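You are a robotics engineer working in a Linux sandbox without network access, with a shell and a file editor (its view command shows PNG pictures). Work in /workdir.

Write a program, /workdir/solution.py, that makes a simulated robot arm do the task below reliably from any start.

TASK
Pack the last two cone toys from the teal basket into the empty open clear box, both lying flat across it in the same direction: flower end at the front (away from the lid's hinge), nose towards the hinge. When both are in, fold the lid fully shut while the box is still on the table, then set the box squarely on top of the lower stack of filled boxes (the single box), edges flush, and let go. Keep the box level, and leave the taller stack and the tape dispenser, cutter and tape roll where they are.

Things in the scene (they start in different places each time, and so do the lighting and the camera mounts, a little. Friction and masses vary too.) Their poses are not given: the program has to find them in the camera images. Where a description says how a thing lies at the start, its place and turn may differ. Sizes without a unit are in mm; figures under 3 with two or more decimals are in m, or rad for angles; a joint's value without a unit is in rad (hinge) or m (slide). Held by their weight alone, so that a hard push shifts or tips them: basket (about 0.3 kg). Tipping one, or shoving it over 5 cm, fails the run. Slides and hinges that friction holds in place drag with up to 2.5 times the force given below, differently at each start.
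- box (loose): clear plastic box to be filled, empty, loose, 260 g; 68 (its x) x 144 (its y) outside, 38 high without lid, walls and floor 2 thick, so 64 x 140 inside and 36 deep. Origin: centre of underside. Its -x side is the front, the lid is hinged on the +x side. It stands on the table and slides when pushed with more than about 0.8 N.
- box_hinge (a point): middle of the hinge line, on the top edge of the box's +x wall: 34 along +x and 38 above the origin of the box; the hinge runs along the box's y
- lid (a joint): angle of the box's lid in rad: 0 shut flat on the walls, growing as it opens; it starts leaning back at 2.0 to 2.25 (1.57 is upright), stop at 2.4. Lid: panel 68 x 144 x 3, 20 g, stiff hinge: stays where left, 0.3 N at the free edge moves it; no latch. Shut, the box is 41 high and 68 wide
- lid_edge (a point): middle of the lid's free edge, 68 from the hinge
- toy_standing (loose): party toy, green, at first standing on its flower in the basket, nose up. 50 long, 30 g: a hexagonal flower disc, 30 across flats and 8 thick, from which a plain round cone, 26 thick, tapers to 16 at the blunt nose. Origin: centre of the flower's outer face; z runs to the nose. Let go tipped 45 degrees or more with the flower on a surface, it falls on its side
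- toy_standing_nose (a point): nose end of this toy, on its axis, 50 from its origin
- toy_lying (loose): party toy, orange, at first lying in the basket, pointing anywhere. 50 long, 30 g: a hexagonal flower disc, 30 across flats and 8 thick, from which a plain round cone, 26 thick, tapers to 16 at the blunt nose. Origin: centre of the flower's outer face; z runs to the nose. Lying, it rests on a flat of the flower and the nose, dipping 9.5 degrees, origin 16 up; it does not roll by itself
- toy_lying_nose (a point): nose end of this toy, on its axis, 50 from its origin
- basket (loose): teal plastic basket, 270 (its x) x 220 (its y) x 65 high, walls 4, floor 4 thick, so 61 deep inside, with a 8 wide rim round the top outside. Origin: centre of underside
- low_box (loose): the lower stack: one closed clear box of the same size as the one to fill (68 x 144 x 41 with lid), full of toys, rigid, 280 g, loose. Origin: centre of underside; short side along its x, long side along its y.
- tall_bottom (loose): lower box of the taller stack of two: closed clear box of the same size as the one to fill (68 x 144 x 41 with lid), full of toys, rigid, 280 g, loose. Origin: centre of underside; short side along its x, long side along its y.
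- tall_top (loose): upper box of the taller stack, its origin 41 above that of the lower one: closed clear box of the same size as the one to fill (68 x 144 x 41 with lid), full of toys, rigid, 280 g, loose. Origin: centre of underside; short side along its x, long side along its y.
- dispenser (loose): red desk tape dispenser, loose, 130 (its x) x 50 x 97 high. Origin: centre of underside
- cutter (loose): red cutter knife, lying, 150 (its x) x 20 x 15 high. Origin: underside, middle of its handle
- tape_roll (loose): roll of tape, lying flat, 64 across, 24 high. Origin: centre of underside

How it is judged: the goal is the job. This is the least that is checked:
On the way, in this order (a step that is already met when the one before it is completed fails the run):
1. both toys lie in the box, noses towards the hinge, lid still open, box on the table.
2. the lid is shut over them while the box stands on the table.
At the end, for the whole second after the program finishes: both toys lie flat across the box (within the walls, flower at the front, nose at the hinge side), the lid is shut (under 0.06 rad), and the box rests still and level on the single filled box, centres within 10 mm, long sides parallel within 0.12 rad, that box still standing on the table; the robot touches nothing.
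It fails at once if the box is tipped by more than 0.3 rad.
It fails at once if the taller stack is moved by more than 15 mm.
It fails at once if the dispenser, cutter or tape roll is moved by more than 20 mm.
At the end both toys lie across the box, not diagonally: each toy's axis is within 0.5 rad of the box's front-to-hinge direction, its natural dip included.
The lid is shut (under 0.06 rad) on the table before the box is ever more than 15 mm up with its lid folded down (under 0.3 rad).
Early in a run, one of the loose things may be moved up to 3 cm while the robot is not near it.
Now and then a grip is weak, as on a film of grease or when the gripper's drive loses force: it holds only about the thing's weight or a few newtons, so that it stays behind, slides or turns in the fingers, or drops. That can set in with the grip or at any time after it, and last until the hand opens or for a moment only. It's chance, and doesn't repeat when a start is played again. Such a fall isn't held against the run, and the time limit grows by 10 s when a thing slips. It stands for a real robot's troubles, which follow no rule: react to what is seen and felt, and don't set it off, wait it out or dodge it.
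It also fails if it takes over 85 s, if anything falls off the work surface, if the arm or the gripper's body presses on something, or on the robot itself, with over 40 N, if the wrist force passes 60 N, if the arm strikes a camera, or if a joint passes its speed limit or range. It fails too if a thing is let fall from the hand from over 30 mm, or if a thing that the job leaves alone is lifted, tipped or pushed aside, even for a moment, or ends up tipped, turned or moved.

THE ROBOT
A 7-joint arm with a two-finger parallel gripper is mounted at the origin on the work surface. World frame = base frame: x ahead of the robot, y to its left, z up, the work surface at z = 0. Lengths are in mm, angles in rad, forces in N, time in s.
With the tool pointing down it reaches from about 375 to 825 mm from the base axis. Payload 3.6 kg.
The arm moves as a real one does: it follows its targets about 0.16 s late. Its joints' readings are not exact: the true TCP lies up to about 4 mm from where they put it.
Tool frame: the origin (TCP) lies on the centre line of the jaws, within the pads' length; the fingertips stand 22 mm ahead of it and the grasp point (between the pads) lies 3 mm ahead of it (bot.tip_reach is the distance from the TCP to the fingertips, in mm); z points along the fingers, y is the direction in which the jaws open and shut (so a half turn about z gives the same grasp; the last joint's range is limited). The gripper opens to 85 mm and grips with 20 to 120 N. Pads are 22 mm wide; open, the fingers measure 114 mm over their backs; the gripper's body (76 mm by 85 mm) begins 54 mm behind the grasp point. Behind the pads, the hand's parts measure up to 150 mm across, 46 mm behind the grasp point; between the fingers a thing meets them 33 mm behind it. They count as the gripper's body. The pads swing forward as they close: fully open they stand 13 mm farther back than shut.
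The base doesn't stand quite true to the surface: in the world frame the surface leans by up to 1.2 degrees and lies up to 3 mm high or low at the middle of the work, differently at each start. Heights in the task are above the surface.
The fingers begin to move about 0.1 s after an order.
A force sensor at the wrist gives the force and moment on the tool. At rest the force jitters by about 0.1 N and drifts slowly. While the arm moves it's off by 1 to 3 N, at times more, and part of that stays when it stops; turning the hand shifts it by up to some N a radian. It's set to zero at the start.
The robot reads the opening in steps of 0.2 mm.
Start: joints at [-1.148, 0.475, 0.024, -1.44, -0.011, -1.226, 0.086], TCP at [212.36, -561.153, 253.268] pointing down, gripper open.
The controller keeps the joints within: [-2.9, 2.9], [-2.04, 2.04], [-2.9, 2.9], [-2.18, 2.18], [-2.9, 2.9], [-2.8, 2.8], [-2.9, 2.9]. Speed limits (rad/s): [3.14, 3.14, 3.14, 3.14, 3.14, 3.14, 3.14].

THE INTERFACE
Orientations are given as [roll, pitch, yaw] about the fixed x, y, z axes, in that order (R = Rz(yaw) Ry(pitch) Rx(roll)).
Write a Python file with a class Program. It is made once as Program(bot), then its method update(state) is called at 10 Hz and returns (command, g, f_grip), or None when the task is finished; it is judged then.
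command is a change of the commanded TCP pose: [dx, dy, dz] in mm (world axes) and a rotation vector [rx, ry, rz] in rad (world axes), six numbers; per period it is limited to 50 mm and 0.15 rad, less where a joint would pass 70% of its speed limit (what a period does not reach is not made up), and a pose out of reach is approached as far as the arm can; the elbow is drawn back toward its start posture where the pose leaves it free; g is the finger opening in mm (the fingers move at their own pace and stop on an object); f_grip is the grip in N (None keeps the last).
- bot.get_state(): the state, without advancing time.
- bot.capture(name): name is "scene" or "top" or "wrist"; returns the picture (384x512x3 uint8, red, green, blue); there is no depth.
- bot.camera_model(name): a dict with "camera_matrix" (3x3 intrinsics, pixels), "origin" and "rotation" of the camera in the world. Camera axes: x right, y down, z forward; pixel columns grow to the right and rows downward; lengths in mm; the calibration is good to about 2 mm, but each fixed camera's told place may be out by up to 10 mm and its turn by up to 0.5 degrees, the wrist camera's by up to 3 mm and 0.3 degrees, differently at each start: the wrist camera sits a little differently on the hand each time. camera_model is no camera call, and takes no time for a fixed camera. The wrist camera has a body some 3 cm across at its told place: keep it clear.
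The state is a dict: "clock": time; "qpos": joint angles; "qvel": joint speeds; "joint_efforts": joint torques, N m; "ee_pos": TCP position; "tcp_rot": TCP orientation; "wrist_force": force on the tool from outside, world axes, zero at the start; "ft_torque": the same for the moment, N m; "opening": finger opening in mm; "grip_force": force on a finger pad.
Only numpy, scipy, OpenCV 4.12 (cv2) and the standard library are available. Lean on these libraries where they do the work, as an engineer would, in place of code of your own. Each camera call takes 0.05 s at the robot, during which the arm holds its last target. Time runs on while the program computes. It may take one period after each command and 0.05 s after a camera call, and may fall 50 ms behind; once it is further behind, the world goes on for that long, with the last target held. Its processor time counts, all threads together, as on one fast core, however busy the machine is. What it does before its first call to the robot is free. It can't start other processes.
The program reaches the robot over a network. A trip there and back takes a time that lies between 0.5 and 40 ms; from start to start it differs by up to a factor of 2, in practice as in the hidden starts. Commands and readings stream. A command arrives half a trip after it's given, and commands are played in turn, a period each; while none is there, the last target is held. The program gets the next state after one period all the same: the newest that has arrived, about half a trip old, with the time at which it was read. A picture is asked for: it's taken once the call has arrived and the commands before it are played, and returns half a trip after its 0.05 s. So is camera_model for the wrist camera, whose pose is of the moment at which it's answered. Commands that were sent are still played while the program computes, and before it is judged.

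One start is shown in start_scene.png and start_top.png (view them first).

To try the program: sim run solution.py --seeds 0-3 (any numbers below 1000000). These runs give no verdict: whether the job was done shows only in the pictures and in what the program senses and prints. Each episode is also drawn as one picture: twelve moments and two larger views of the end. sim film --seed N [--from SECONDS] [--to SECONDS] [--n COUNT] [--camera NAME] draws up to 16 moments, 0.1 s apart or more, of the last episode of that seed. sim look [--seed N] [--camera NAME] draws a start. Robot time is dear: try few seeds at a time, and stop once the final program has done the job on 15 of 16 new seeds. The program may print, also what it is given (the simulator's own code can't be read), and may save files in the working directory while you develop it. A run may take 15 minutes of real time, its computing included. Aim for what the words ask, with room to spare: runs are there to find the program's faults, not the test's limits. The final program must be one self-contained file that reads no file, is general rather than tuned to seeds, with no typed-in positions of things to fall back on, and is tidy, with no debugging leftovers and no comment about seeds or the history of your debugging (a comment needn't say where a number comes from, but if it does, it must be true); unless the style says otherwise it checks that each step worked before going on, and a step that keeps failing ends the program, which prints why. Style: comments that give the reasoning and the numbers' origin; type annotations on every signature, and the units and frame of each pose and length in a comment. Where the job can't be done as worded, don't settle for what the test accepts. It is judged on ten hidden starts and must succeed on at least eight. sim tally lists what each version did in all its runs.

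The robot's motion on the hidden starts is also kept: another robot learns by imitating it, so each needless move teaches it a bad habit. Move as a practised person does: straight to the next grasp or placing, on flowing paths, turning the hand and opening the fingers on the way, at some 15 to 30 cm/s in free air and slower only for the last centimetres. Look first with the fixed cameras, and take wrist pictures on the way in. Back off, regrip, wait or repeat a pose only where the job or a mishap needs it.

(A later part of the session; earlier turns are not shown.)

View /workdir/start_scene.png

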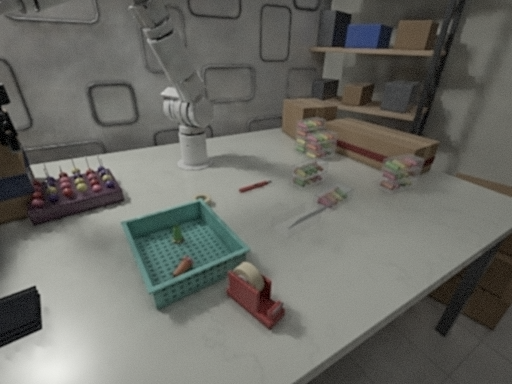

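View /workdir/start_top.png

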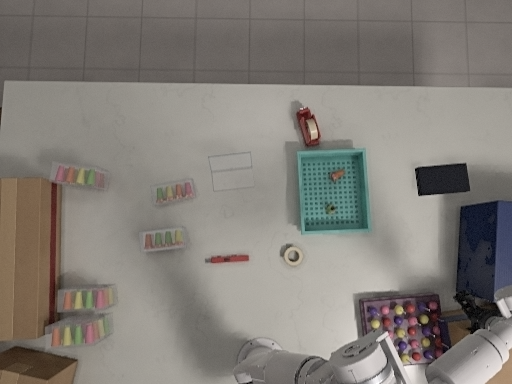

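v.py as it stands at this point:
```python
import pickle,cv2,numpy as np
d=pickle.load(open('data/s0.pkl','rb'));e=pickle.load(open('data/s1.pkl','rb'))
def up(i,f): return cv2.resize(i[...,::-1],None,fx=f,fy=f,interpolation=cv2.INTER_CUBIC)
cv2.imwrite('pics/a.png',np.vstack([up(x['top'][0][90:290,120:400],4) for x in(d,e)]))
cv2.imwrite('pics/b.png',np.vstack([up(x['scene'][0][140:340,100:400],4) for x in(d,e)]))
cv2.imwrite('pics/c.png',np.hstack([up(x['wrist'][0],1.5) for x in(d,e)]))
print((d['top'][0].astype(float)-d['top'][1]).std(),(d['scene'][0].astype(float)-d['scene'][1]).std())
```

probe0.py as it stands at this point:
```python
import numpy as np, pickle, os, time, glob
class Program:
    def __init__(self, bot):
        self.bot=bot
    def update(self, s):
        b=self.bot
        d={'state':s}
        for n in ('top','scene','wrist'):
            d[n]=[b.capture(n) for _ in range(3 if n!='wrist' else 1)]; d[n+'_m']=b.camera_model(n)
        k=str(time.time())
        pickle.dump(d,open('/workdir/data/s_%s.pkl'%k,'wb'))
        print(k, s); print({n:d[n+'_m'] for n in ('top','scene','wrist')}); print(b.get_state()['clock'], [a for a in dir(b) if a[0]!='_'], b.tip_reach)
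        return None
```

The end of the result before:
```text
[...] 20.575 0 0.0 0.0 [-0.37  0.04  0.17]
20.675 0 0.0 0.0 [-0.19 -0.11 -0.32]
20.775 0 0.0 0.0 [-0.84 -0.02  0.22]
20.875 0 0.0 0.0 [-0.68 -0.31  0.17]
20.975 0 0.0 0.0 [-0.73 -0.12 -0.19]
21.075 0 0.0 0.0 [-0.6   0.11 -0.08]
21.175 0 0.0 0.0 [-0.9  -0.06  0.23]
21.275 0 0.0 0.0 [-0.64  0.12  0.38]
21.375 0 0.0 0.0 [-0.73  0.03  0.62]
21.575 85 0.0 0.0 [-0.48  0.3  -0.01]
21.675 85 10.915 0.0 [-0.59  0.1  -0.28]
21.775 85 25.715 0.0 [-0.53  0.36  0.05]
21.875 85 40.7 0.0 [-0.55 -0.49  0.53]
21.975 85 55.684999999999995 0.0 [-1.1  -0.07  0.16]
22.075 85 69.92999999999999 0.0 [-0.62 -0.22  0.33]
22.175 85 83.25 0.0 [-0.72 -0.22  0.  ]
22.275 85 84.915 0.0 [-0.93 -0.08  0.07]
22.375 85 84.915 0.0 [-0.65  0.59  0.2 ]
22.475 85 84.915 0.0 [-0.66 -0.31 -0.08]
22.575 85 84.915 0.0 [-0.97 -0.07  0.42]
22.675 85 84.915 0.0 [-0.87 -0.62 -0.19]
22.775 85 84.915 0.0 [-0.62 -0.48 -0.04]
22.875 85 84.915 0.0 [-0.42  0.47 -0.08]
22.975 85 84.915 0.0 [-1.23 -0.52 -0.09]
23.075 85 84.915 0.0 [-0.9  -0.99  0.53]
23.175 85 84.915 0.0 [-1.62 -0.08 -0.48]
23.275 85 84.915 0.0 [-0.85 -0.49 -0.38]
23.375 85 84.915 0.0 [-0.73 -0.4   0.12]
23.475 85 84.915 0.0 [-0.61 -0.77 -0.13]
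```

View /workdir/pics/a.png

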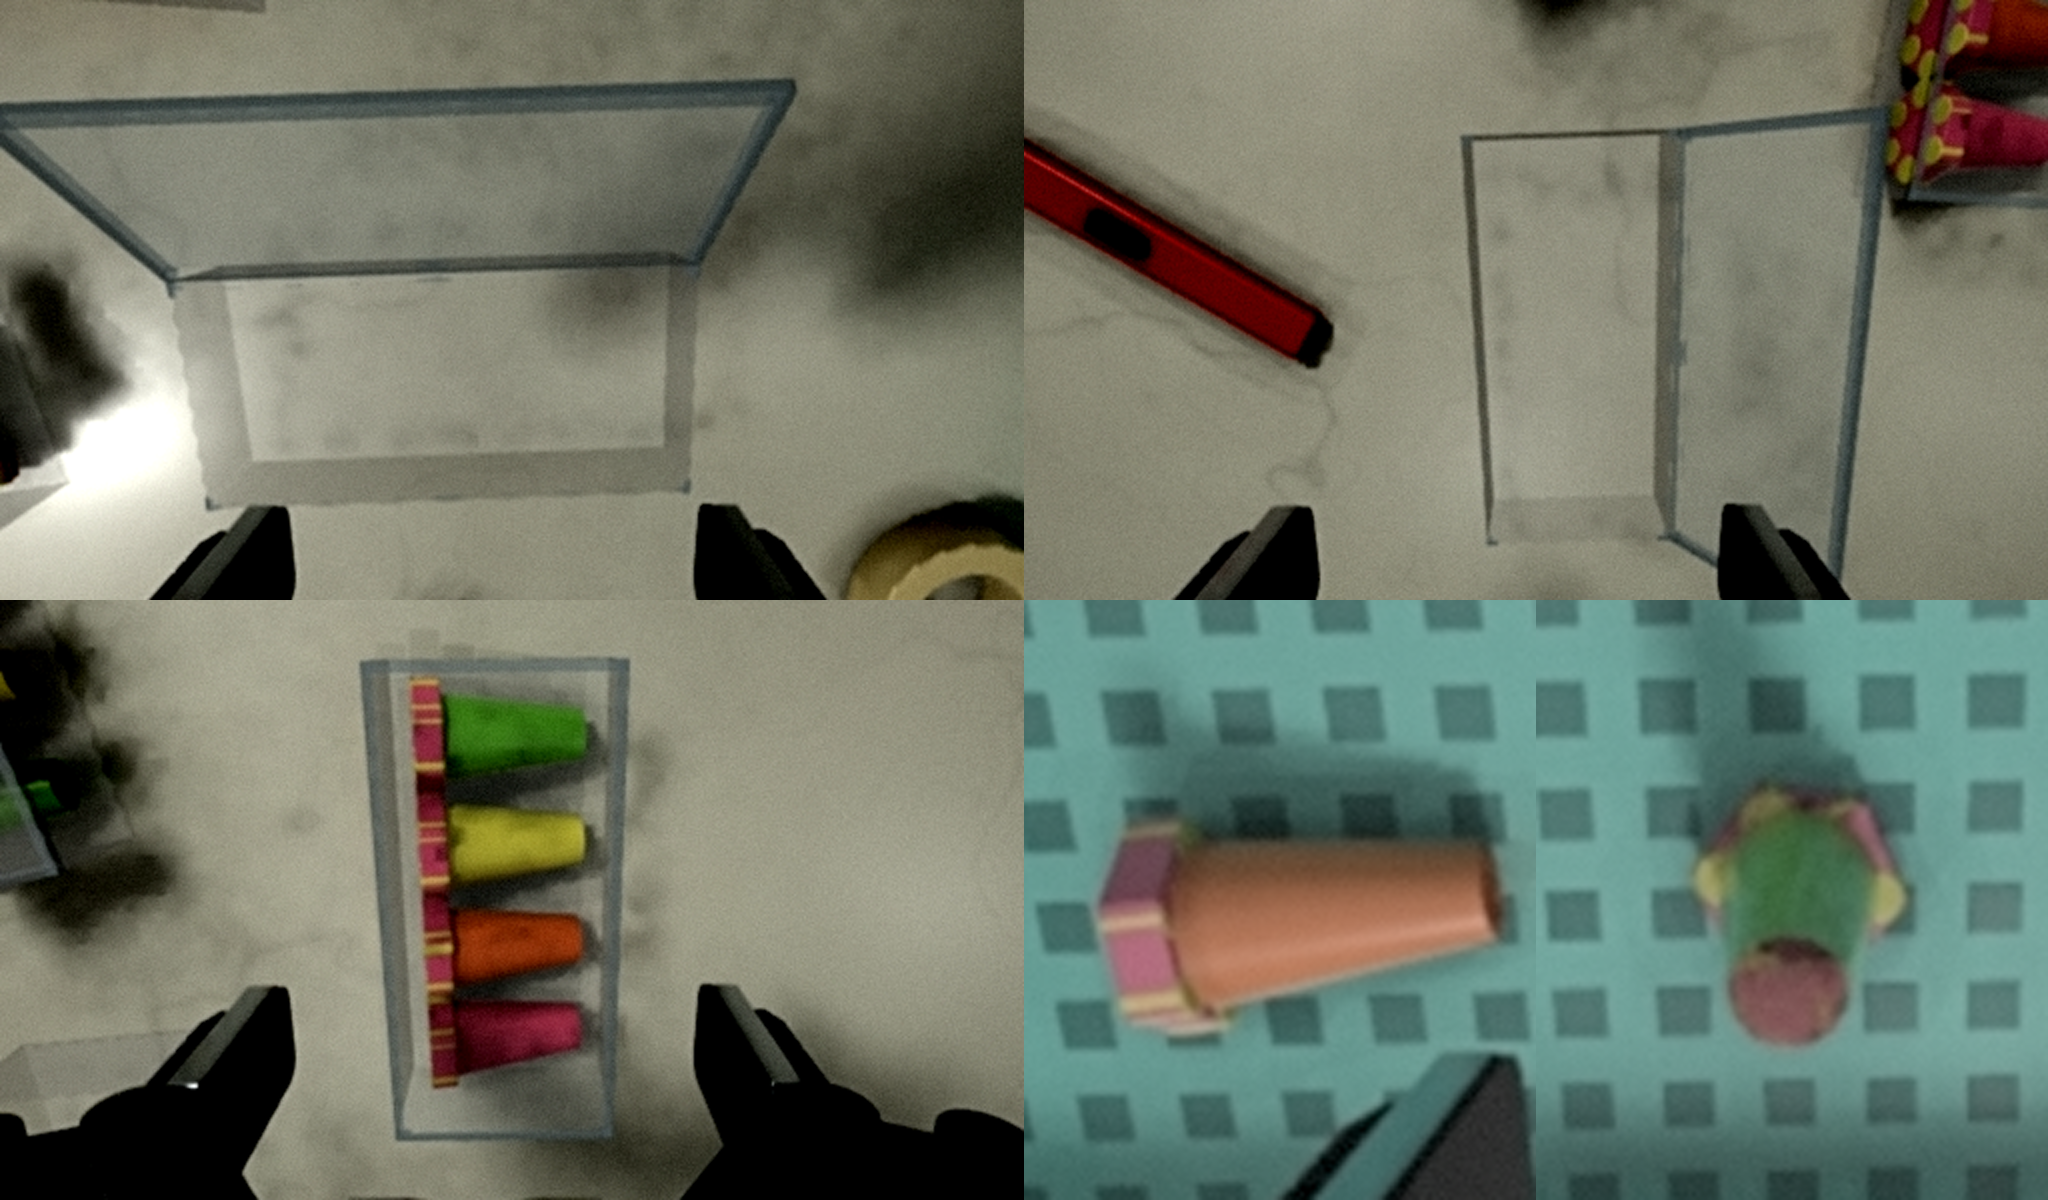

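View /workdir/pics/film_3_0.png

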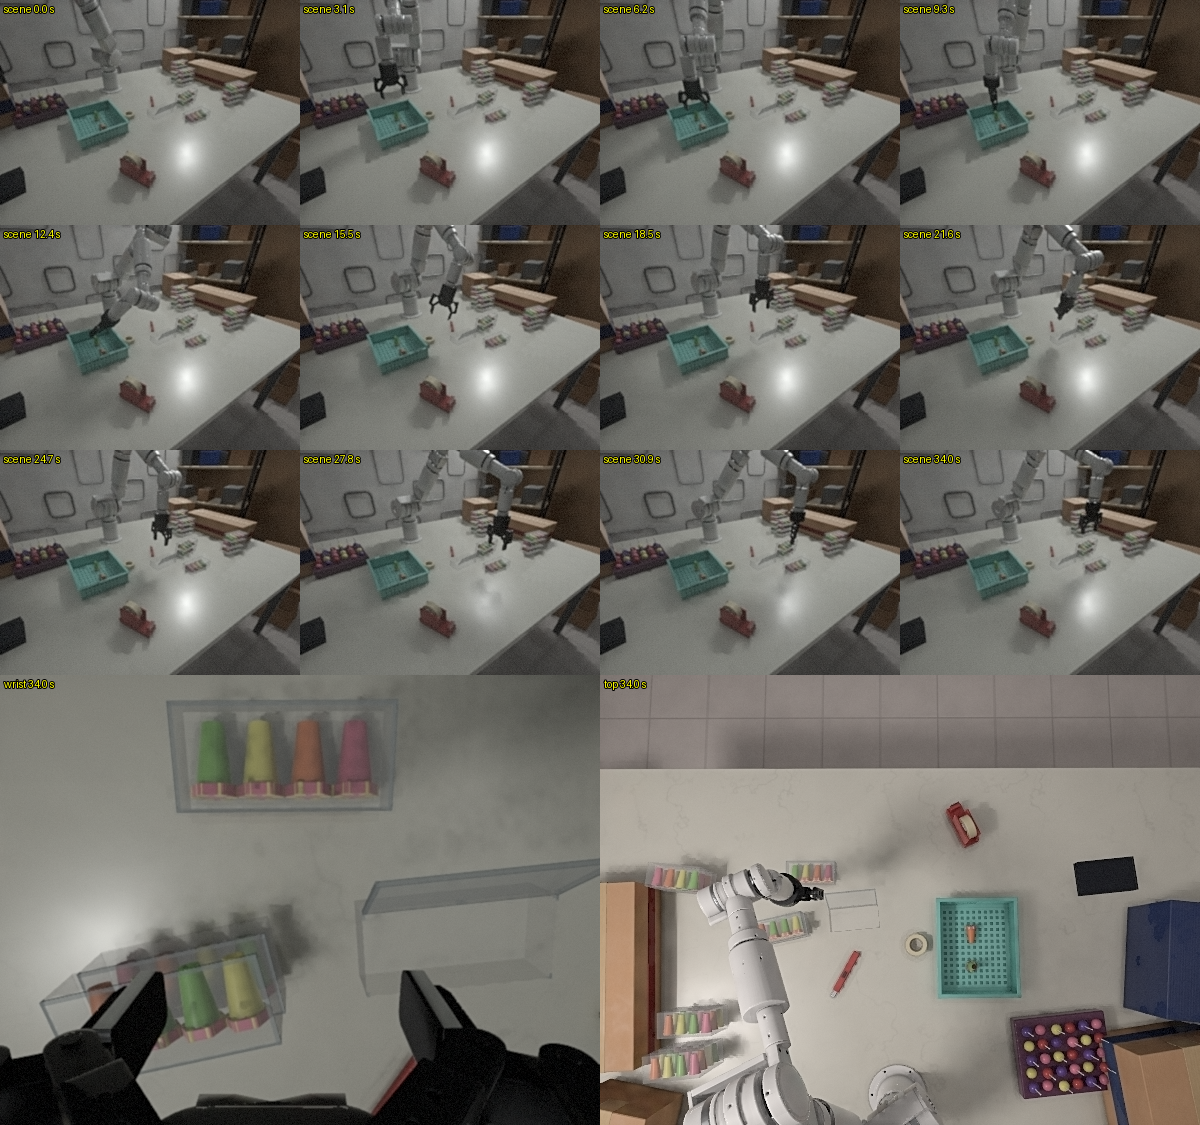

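```bash
cd /workdir; python3 - <<'E'
import pickle,cv2,numpy as np
from scipy.spatial.transform import Rotation as Rot
from scipy.optimize import least_squares
np.set_printoptions(suppress=True,linewidth=150)
log,pics=pickle.load(open('/workdir/data/p1.pkl','rb'))
def fk(q,L,sg):
    R=np.eye(3);p=np.zeros(3)
    for i in range(7):
        R=R@Rot.from_euler('z' if i%2==0 else 'y',q[i]*sg[i]).as_matrix()
        p=p+R@L[i]
    return p,R
sg=[1,1,1,-1,1,-1,1]
def LL(x): return [np.array(v) for v in ([x[4],0,x[0]],[x[9],x[10],x[1]],[x[5],0,0],[x[6],x[11],x[2]],[x[12],x[8],0],[x[7],0,x[3]],[0,0,0])]
S=log[::5]
r=least_squares(lambda x:np.concatenate([fk(s['qpos'],LL(x),sg)[0]-s['ee_pos'] for s in S]),[300,400,400,300]+[0]*9);print(r.x.round(2),abs(r.fun).max())
for i in range(3,len(log)):
  s=log[i]
  if np.allclose(s['cp'],log[i-3]['cp']) and np.allclose(s['cR'],log[i-3]['cR']): print(round(s['clock'],2),s['cp'].round(1),(s['ee_pos']-s['cp']).round(1),(Rot.from_euler('xyz',s['tcp_rot'])*Rot.from_matrix(s['cR']).inv()).as_rotvec().round(4),s['wrist_force'].round(1))
print(log[0]['tcp_rot'], fk(np.array([-1.148, 0.475, 0.024, -1.44, -0.011, -1.226, 0.086]),LL(r.x),sg))
E
```

```text
[247.78 488.69 395.96 294.47   0.     0.    -0.    -0.   -55.84  -0.    70.87 -60.73   0.  ] 2.618207872728817e-10
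3.34 [ 410. -220.  170.] [-6.2 -1.2 -0.6] [-0.0041  0.0034 -0.0048] [-0.8 -0.3 -0.3]
3.44 [ 410. -220.  170.] [-6.3 -1.1 -0.5] [-0.0035  0.0042 -0.0051] [-1.  -0.2  0. ]
3.54 [ 410. -220.  170.] [-5.5 -1.3 -0.2] [-0.0039  0.0024 -0.0052] [-0.9  0.1 -0.2]
4.54 [ 440. -220.  100.] [-4.1 -2.   0.9] [-0.0059 -0.0016 -0.0049] [-0.6 -0.1  0.2]
4.64 [ 440. -220.  100.] [-4.  -1.9  0.7] [-0.0055 -0.0015 -0.0051] [-0.6 -0.2  0.1]
4.74 [ 440. -220.  100.] [-4.  -1.8  0.6] [-0.0053 -0.0015 -0.0053] [-0.9 -0.1  0.1]
8.24 [ 369. -220.  100.] [-4.3 -1.5  0.2] [-0.0001  0.0046 -0.0058] [0.1 0.1 0.2]
8.34 [ 369. -220.  100.] [-4.5 -1.4  0.1] [-0.      0.0048 -0.007 ] [-0.1 -0.1  0.5]
8.44 [ 369. -220.  100.] [-4.4 -1.2 -0.1] [ 0.0002  0.0053 -0.0064] [-0.2  0.1  0.1]
11.45 [ 420. -220.  110.] [-4.3 -1.6 -1.2] [-0.0015  0.0024 -0.0056] [ 0.  -0.5 -0.9]
11.55 [ 420. -220.  110.] [-3.  -1.8 -0.5] [-0.0018 -0.0006 -0.0054] [ 0.5 -0.1 -0.3]
11.65 [ 420. -220.  110.] [-3.4 -1.7 -0.1] [-0.0015 -0.0008 -0.0061] [ 0.2 -0.2 -0.1]
17.93 [500. 110. 200.] [-4.3 -1.9  0.4] [-0.0045 -0.0005 -0.0062] [-0.7  0.2 -0. ]
18.03 [500. 110. 200.] [-4.3 -1.7  0.3] [-0.0044 -0.0004 -0.0057] [-0.6 -0.   0.1]
18.13 [500. 110. 200.] [-4.3 -1.6  0.3] [-0.0044 -0.0004 -0.0055] [-0.6  0.1  0.1]
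19.23 [500. 110. 110.] [-3.8 -1.4  1.2] [-0.0041 -0.0013 -0.0054] [-0.8  0.5  0.1]
19.33 [500. 110. 110.] [-4.1 -1.5  0.7] [-0.0042 -0.001  -0.0054] [-1.1  0.  -0.4]
19.43 [500. 110. 110.] [-4.6 -1.6  0.4] [-0.0045 -0.0002 -0.0054] [-0.8  0.1 -0.1]
20.88 [500. 110. 150.] [-4.6 -1.3 -0. ] [-0.0066 -0.0023 -0.0026] [-0.7 -0.3  0.2]
20.98 [500. 110. 150.] [-4.5 -1.   0.2] [-0.0059 -0.001  -0.0023] [-0.7 -0.1 -0.2]
21.07 [500. 110. 150.] [-4.5 -1.   0.3] [-0.0052 -0.0006 -0.0024] [-0.6  0.1 -0.1]
21.18 [500. 110. 150.] [-4.3 -1.7  0.3] [-0.0056 -0.0005 -0.0038] [-0.9 -0.1  0.2]
21.27 [500. 110. 150.] [-4.2 -2.2  0.4] [-0.0058 -0.0005 -0.0045] [-0.6  0.1  0.4]
21.38 [500. 110. 150.] [-4.2 -2.1  0.4] [-0.0059 -0.0005 -0.0044] [-0.7  0.   0.6]
24.98 [500. 110. 150.] [-5.3 -2.2  0.3] [-0.0004 -0.0033 -0.0059] [-0.4 -1.  -0.2]
25.07 [500. 110. 150.] [-6.1 -2.3  0.3] [-0.0006 -0.0027 -0.0054] [-0.5 -0.9 -0.5]
25.18 [500. 110. 150.] [-5.6 -2.1  1.2] [-0.0002 -0.0043 -0.0053] [-0.6 -1.  -0.3]
27.18 [650. 220. 170.] [-4.4 -1.2  0.4] [-0.0004 -0.0053 -0.0047] [-0.3 -0.8 -0.1]
27.28 [650. 220. 170.] [-4.3 -1.4  0.5] [-0.0003 -0.005  -0.0052] [-0.3 -0.6 -0.3]
27.38 [650. 220. 170.] [-4.3 -1.5  0.5] [-0.0002 -0.0048 -0.0053] [-0.3 -0.7 -0.3]
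28.39 [650. 255. 110.] [-4.6 -0.2  0.9] [-0.0001 -0.0059 -0.0025] [-0.2 -0.7 -0. ]
28.49 [650. 255. 110.] [-4.4 -1.1  0.6] [-0.001  -0.0057 -0.0042] [-0.2 -1.  -0.2]
28.59 [650. 255. 110.] [-4.4 -1.7  0.3] [-0.0008 -0.005  -0.0051] [-0.3 -0.9 -0.3]
28.79 [650. 255. 110.] [-4.7 -2.  -0.1] [-0.0005 -0.004  -0.0055] [-0.1 -0.4 -0. ]
28.89 [650. 255. 110.] [-4.9 -2.  -0.2] [-0.0005 -0.0036 -0.0056] [-0.2 -0.6  0. ]
28.99 [650. 255. 110.] [-5.1 -2.  -0.4] [-0.0006 -0.0032 -0.0055] [-0.2 -0.7  0.1]
32.39 [560. 255. 200.] [-4.7 -0.9  0.3] [-0.0045  0.0004 -0.0041] [-0.6  0.4  0.1]
32.49 [560. 255. 200.] [-4.8 -1.3  0.4] [-0.0048  0.0009 -0.0049] [-0.7  0.3 -0.3]
32.59 [560. 255. 200.] [-4.7 -1.5  0.4] [-0.0049  0.001  -0.0054] [-0.6 -0.4 -0.2]
[-3.13720806  0.00018449 -1.20357496] (array([ 212.9108046 , -561.08275392,  253.63358323]), array([[-0.35400533,  0.935243  ,  0.00087554],
       [ 0.93524316,  0.35400575, -0.0003907 ],
       [-0.00067534,  0.00068054, -0.99999954]]))
```

```bash
cd /workdir; python3 - <<'E'
import pickle,cv2,numpy as np
log,pics=pickle.load(open('/workdir/data/p1.pkl','rb'))
P={p['tag']:p['im'] for p in pics}
rows=[]
L=[P['x110'],P['x90'],P['l110'],P['l0']]
def bl(i):
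    f=cv2.GaussianBlur(i.astype(np.float32),(0,0),1.0)+4
    b=np.log(f[...,2]/f[...,0]); return b
def dk(i): return -np.log(cv2.GaussianBlur(i.astype(np.float32).mean(2),(0,0),.7)+4)
def th(b,k=15): return cv2.morphologyEx(b,cv2.MORPH_TOPHAT,np.ones((k,k),np.uint8))
r1=np.hstack([(bl(i)-np.median(bl(i)))*900+60 for i in L]); r2=np.hstack([th(dk(i))*900 for i in L])
T=[pickle.load(open(f'data/s{k}.pkl','rb'))['top'][0][130:258,130:300] for k in '01']
r3=np.hstack([cv2.resize(x,(512,384),interpolation=cv2.INTER_CUBIC) for t in T for x in((bl(t)-np.median(bl(t)))*1800+60,th(dk(t),5)*1200)])
cv2.imwrite('pics/a.png',np.clip(np.vstack([r1,r2,r3]),0,255).astype(np.uint8))
E
sed -i "s/for _ in range(3 if n!='wrist' else 1)/for _ in range(1)/; s/print(k, s); print.*/print(k)/" probe0.py; sim run probe0.py --seeds 2-17 > o.txt; python3 - <<'E'
import re,os
t=open('/workdir/o.txt').read()
for s,k in re.findall(r'seed (\d+): ran.*?printed:\s+([\d.]+)',t,re.S): os.rename(f'/workdir/data/s_{k}.pkl',f'/workdir/data/s{s}.pkl')
E
ls data
```

View /workdir/pics/a.png

```text
p1.pkl
s0.pkl
s1.pkl
s10.pkl
s11.pkl
s12.pkl
s13.pkl
s14.pkl
s15.pkl
s16.pkl
s17.pkl
s2.pkl
s3.pkl
s4.pkl
s5.pkl
s6.pkl
s7.pkl
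s8.pkl
s9.pkl
top_10.png
top_11.png
top_12.png
top_13.png
top_14.png
top_15.png
top_16.png
top_17.png
top_18.png
top_19.png
top_2.png
top_20.png
top_21.png
top_22.png
top_23.png
top_24.png
top_25.png
top_3.png
top_4.png
top_5.png
top_6.png
top_7.png
top_8.png
top_9.png
```

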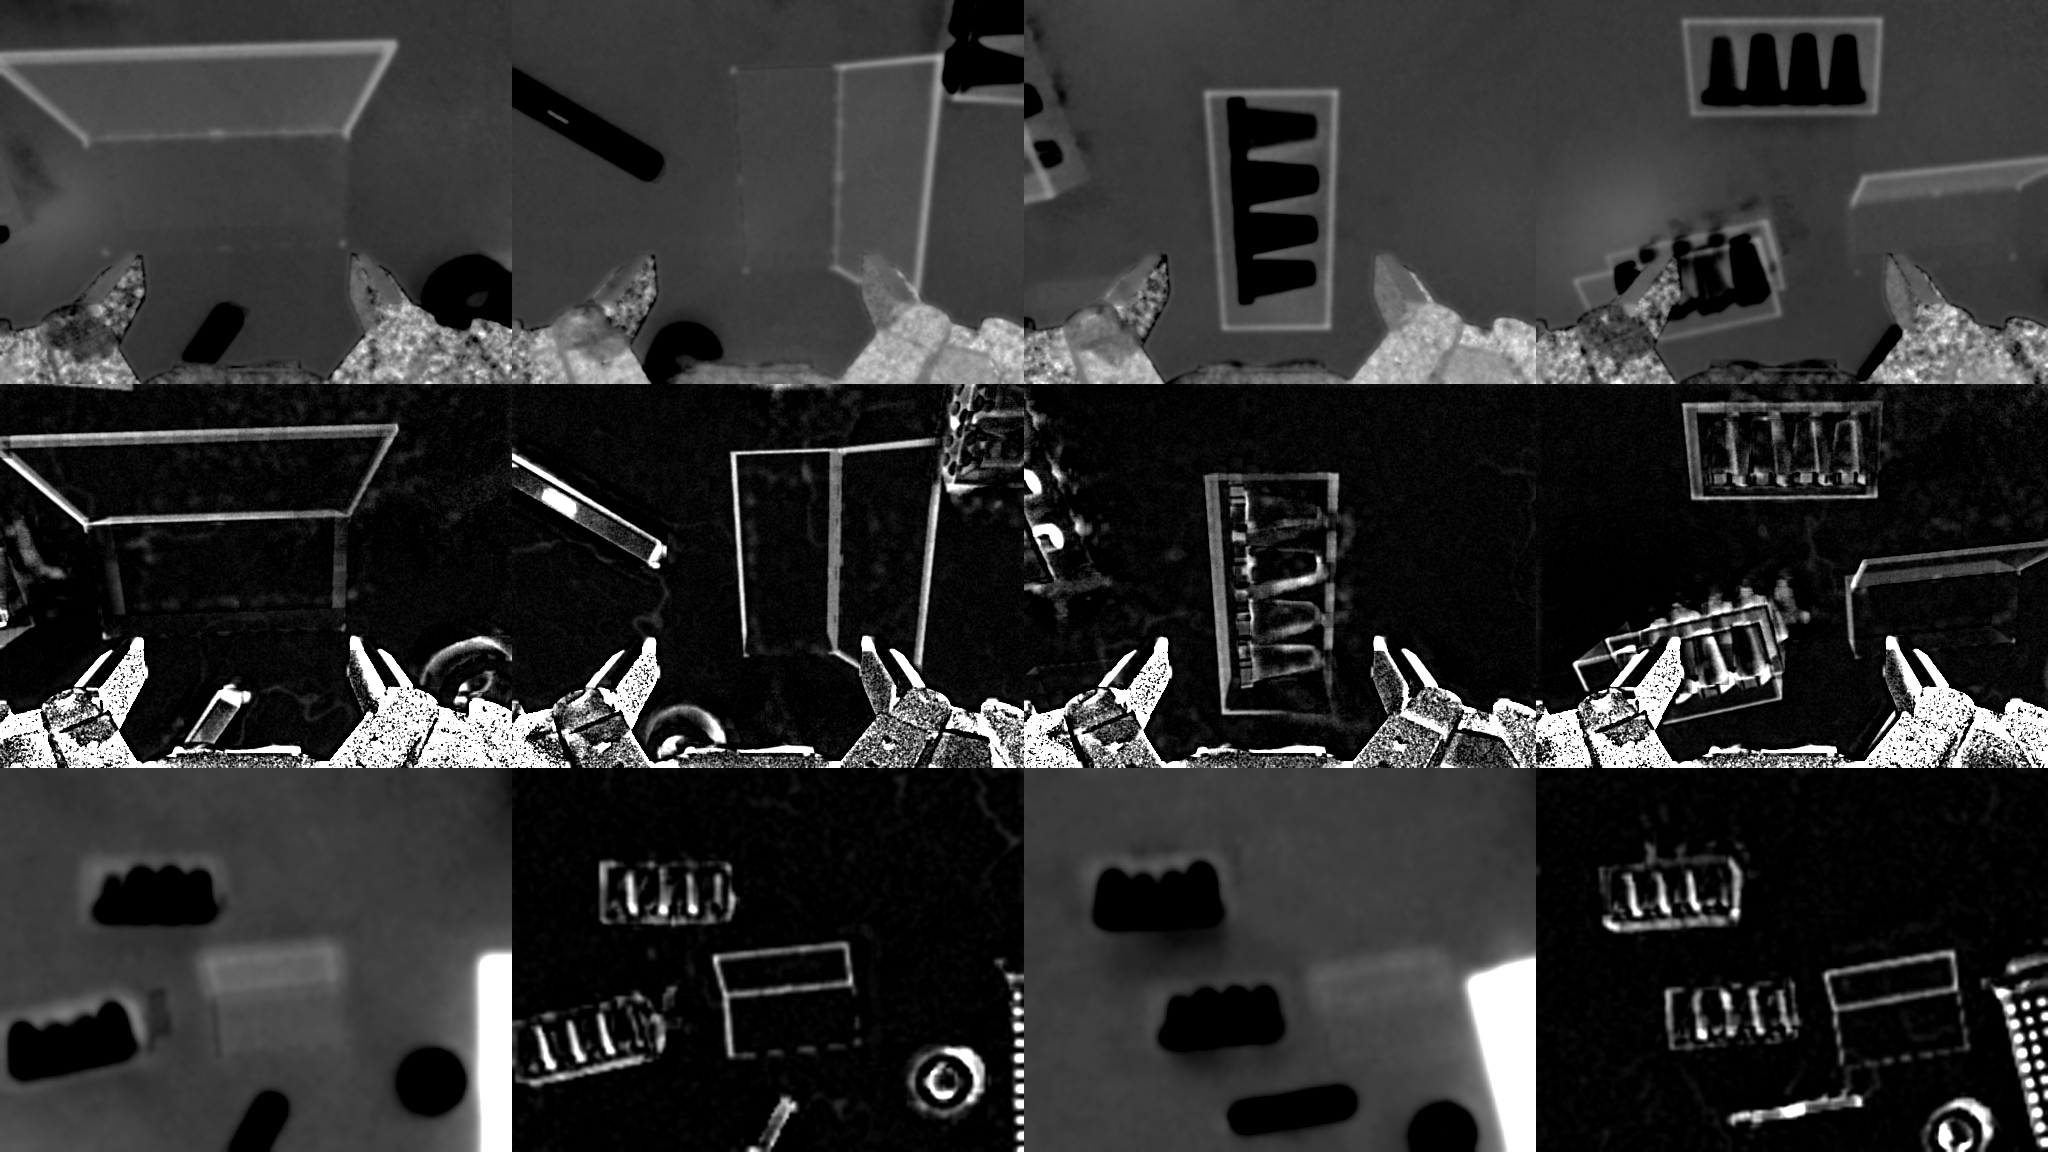

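```bash
cd /workdir; python3 - <<'E'
import pickle,cv2,numpy as np
rows=[];r2=[]
for k in range(2,18):
    d=pickle.load(open(f'data/s{k}.pkl','rb'))
    rows.append(cv2.resize(d['scene'][0][110:250,230:430,::-1],None,fx=2.4,fy=2.4,interpolation=cv2.INTER_CUBIC))
    r2.append(d['wrist'][0][210:384,40:480,::-1])
cv2.imwrite('pics/a.png',np.vstack([np.hstack(rows[4*r:4*r+4]) for r in range(4)]))
cv2.imwrite('pics/b.png',np.vstack([np.hstack(r2[4*r:4*r+4]) for r in range(4)]))
log,pics=pickle.load(open('/workdir/data/p1.pkl','rb'))
P={p['tag']:p['im'] for p in pics}
h=cv2.cvtColor(P['g100'],cv2.COLOR_RGB2HSV)
for n,(u,v) in dict(o=(100,215),o2=(100,224),pink=(52,208),g=(247,205),g2=(232,215),nose=(243,237),teal=(200,80),hole=(158,49),wall=(390,100),table=(480,200)).items(): print(n,P['g100'][v,u],h[v,u])
for k in range(2,18):
    d=pickle.load(open(f'data/s{k}.pkl','rb')); print(k,np.median(d['top'][0][100:300,130:400].reshape(-1,3),0),np.median(d['wrist'][0][:150,:150].reshape(-1,3),0))
E
```

View /workdir/pics/a.png

View /workdir/pics/b.png

```text
o [161 106  78] [ 10 131 161]
o2 [196 137 110] [  9 112 196]
pink [103  69  78] [172  84 103]
g [ 61 104  66] [ 63 105 104]
g2 [ 73 118  85] [ 68  97 118]
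nose [120  80  80] [  0  85 120]
teal [100 146 139] [ 85  80 146]
hole [108 160 152] [ 85  83 160]
wall [ 57 106  98] [ 85 118 106]
table [160 159 150] [ 27  16 160]
2 [146. 137. 134.] [179. 174. 170.]
3 [160. 156. 153.] [184. 184. 182.]
4 [168. 164. 155.] [205. 205. 196.]
5 [147. 144. 140.] [192. 191. 185.]
6 [160. 156. 153.] [200. 199. 194.]
7 [162. 155. 152.] [176. 176. 172.]
8 [155. 147. 141.] [210. 206. 200.]
9 [164. 157. 150.] [188. 187. 180.]
10 [147. 145. 140.] [170. 173. 166.]
11 [164. 157. 150.] [189. 186. 182.]
12 [163. 157. 153.] [165. 165. 162.]
13 [149. 147. 141.] [176. 176. 170.]
14 [142. 138. 137.] [182. 181. 179.]
15 [156.5 154.  146. ] [177. 180. 173.]
16 [160. 156. 153.] [194. 197. 194.]
17 [160. 153. 149.] [193. 191. 188.]
```

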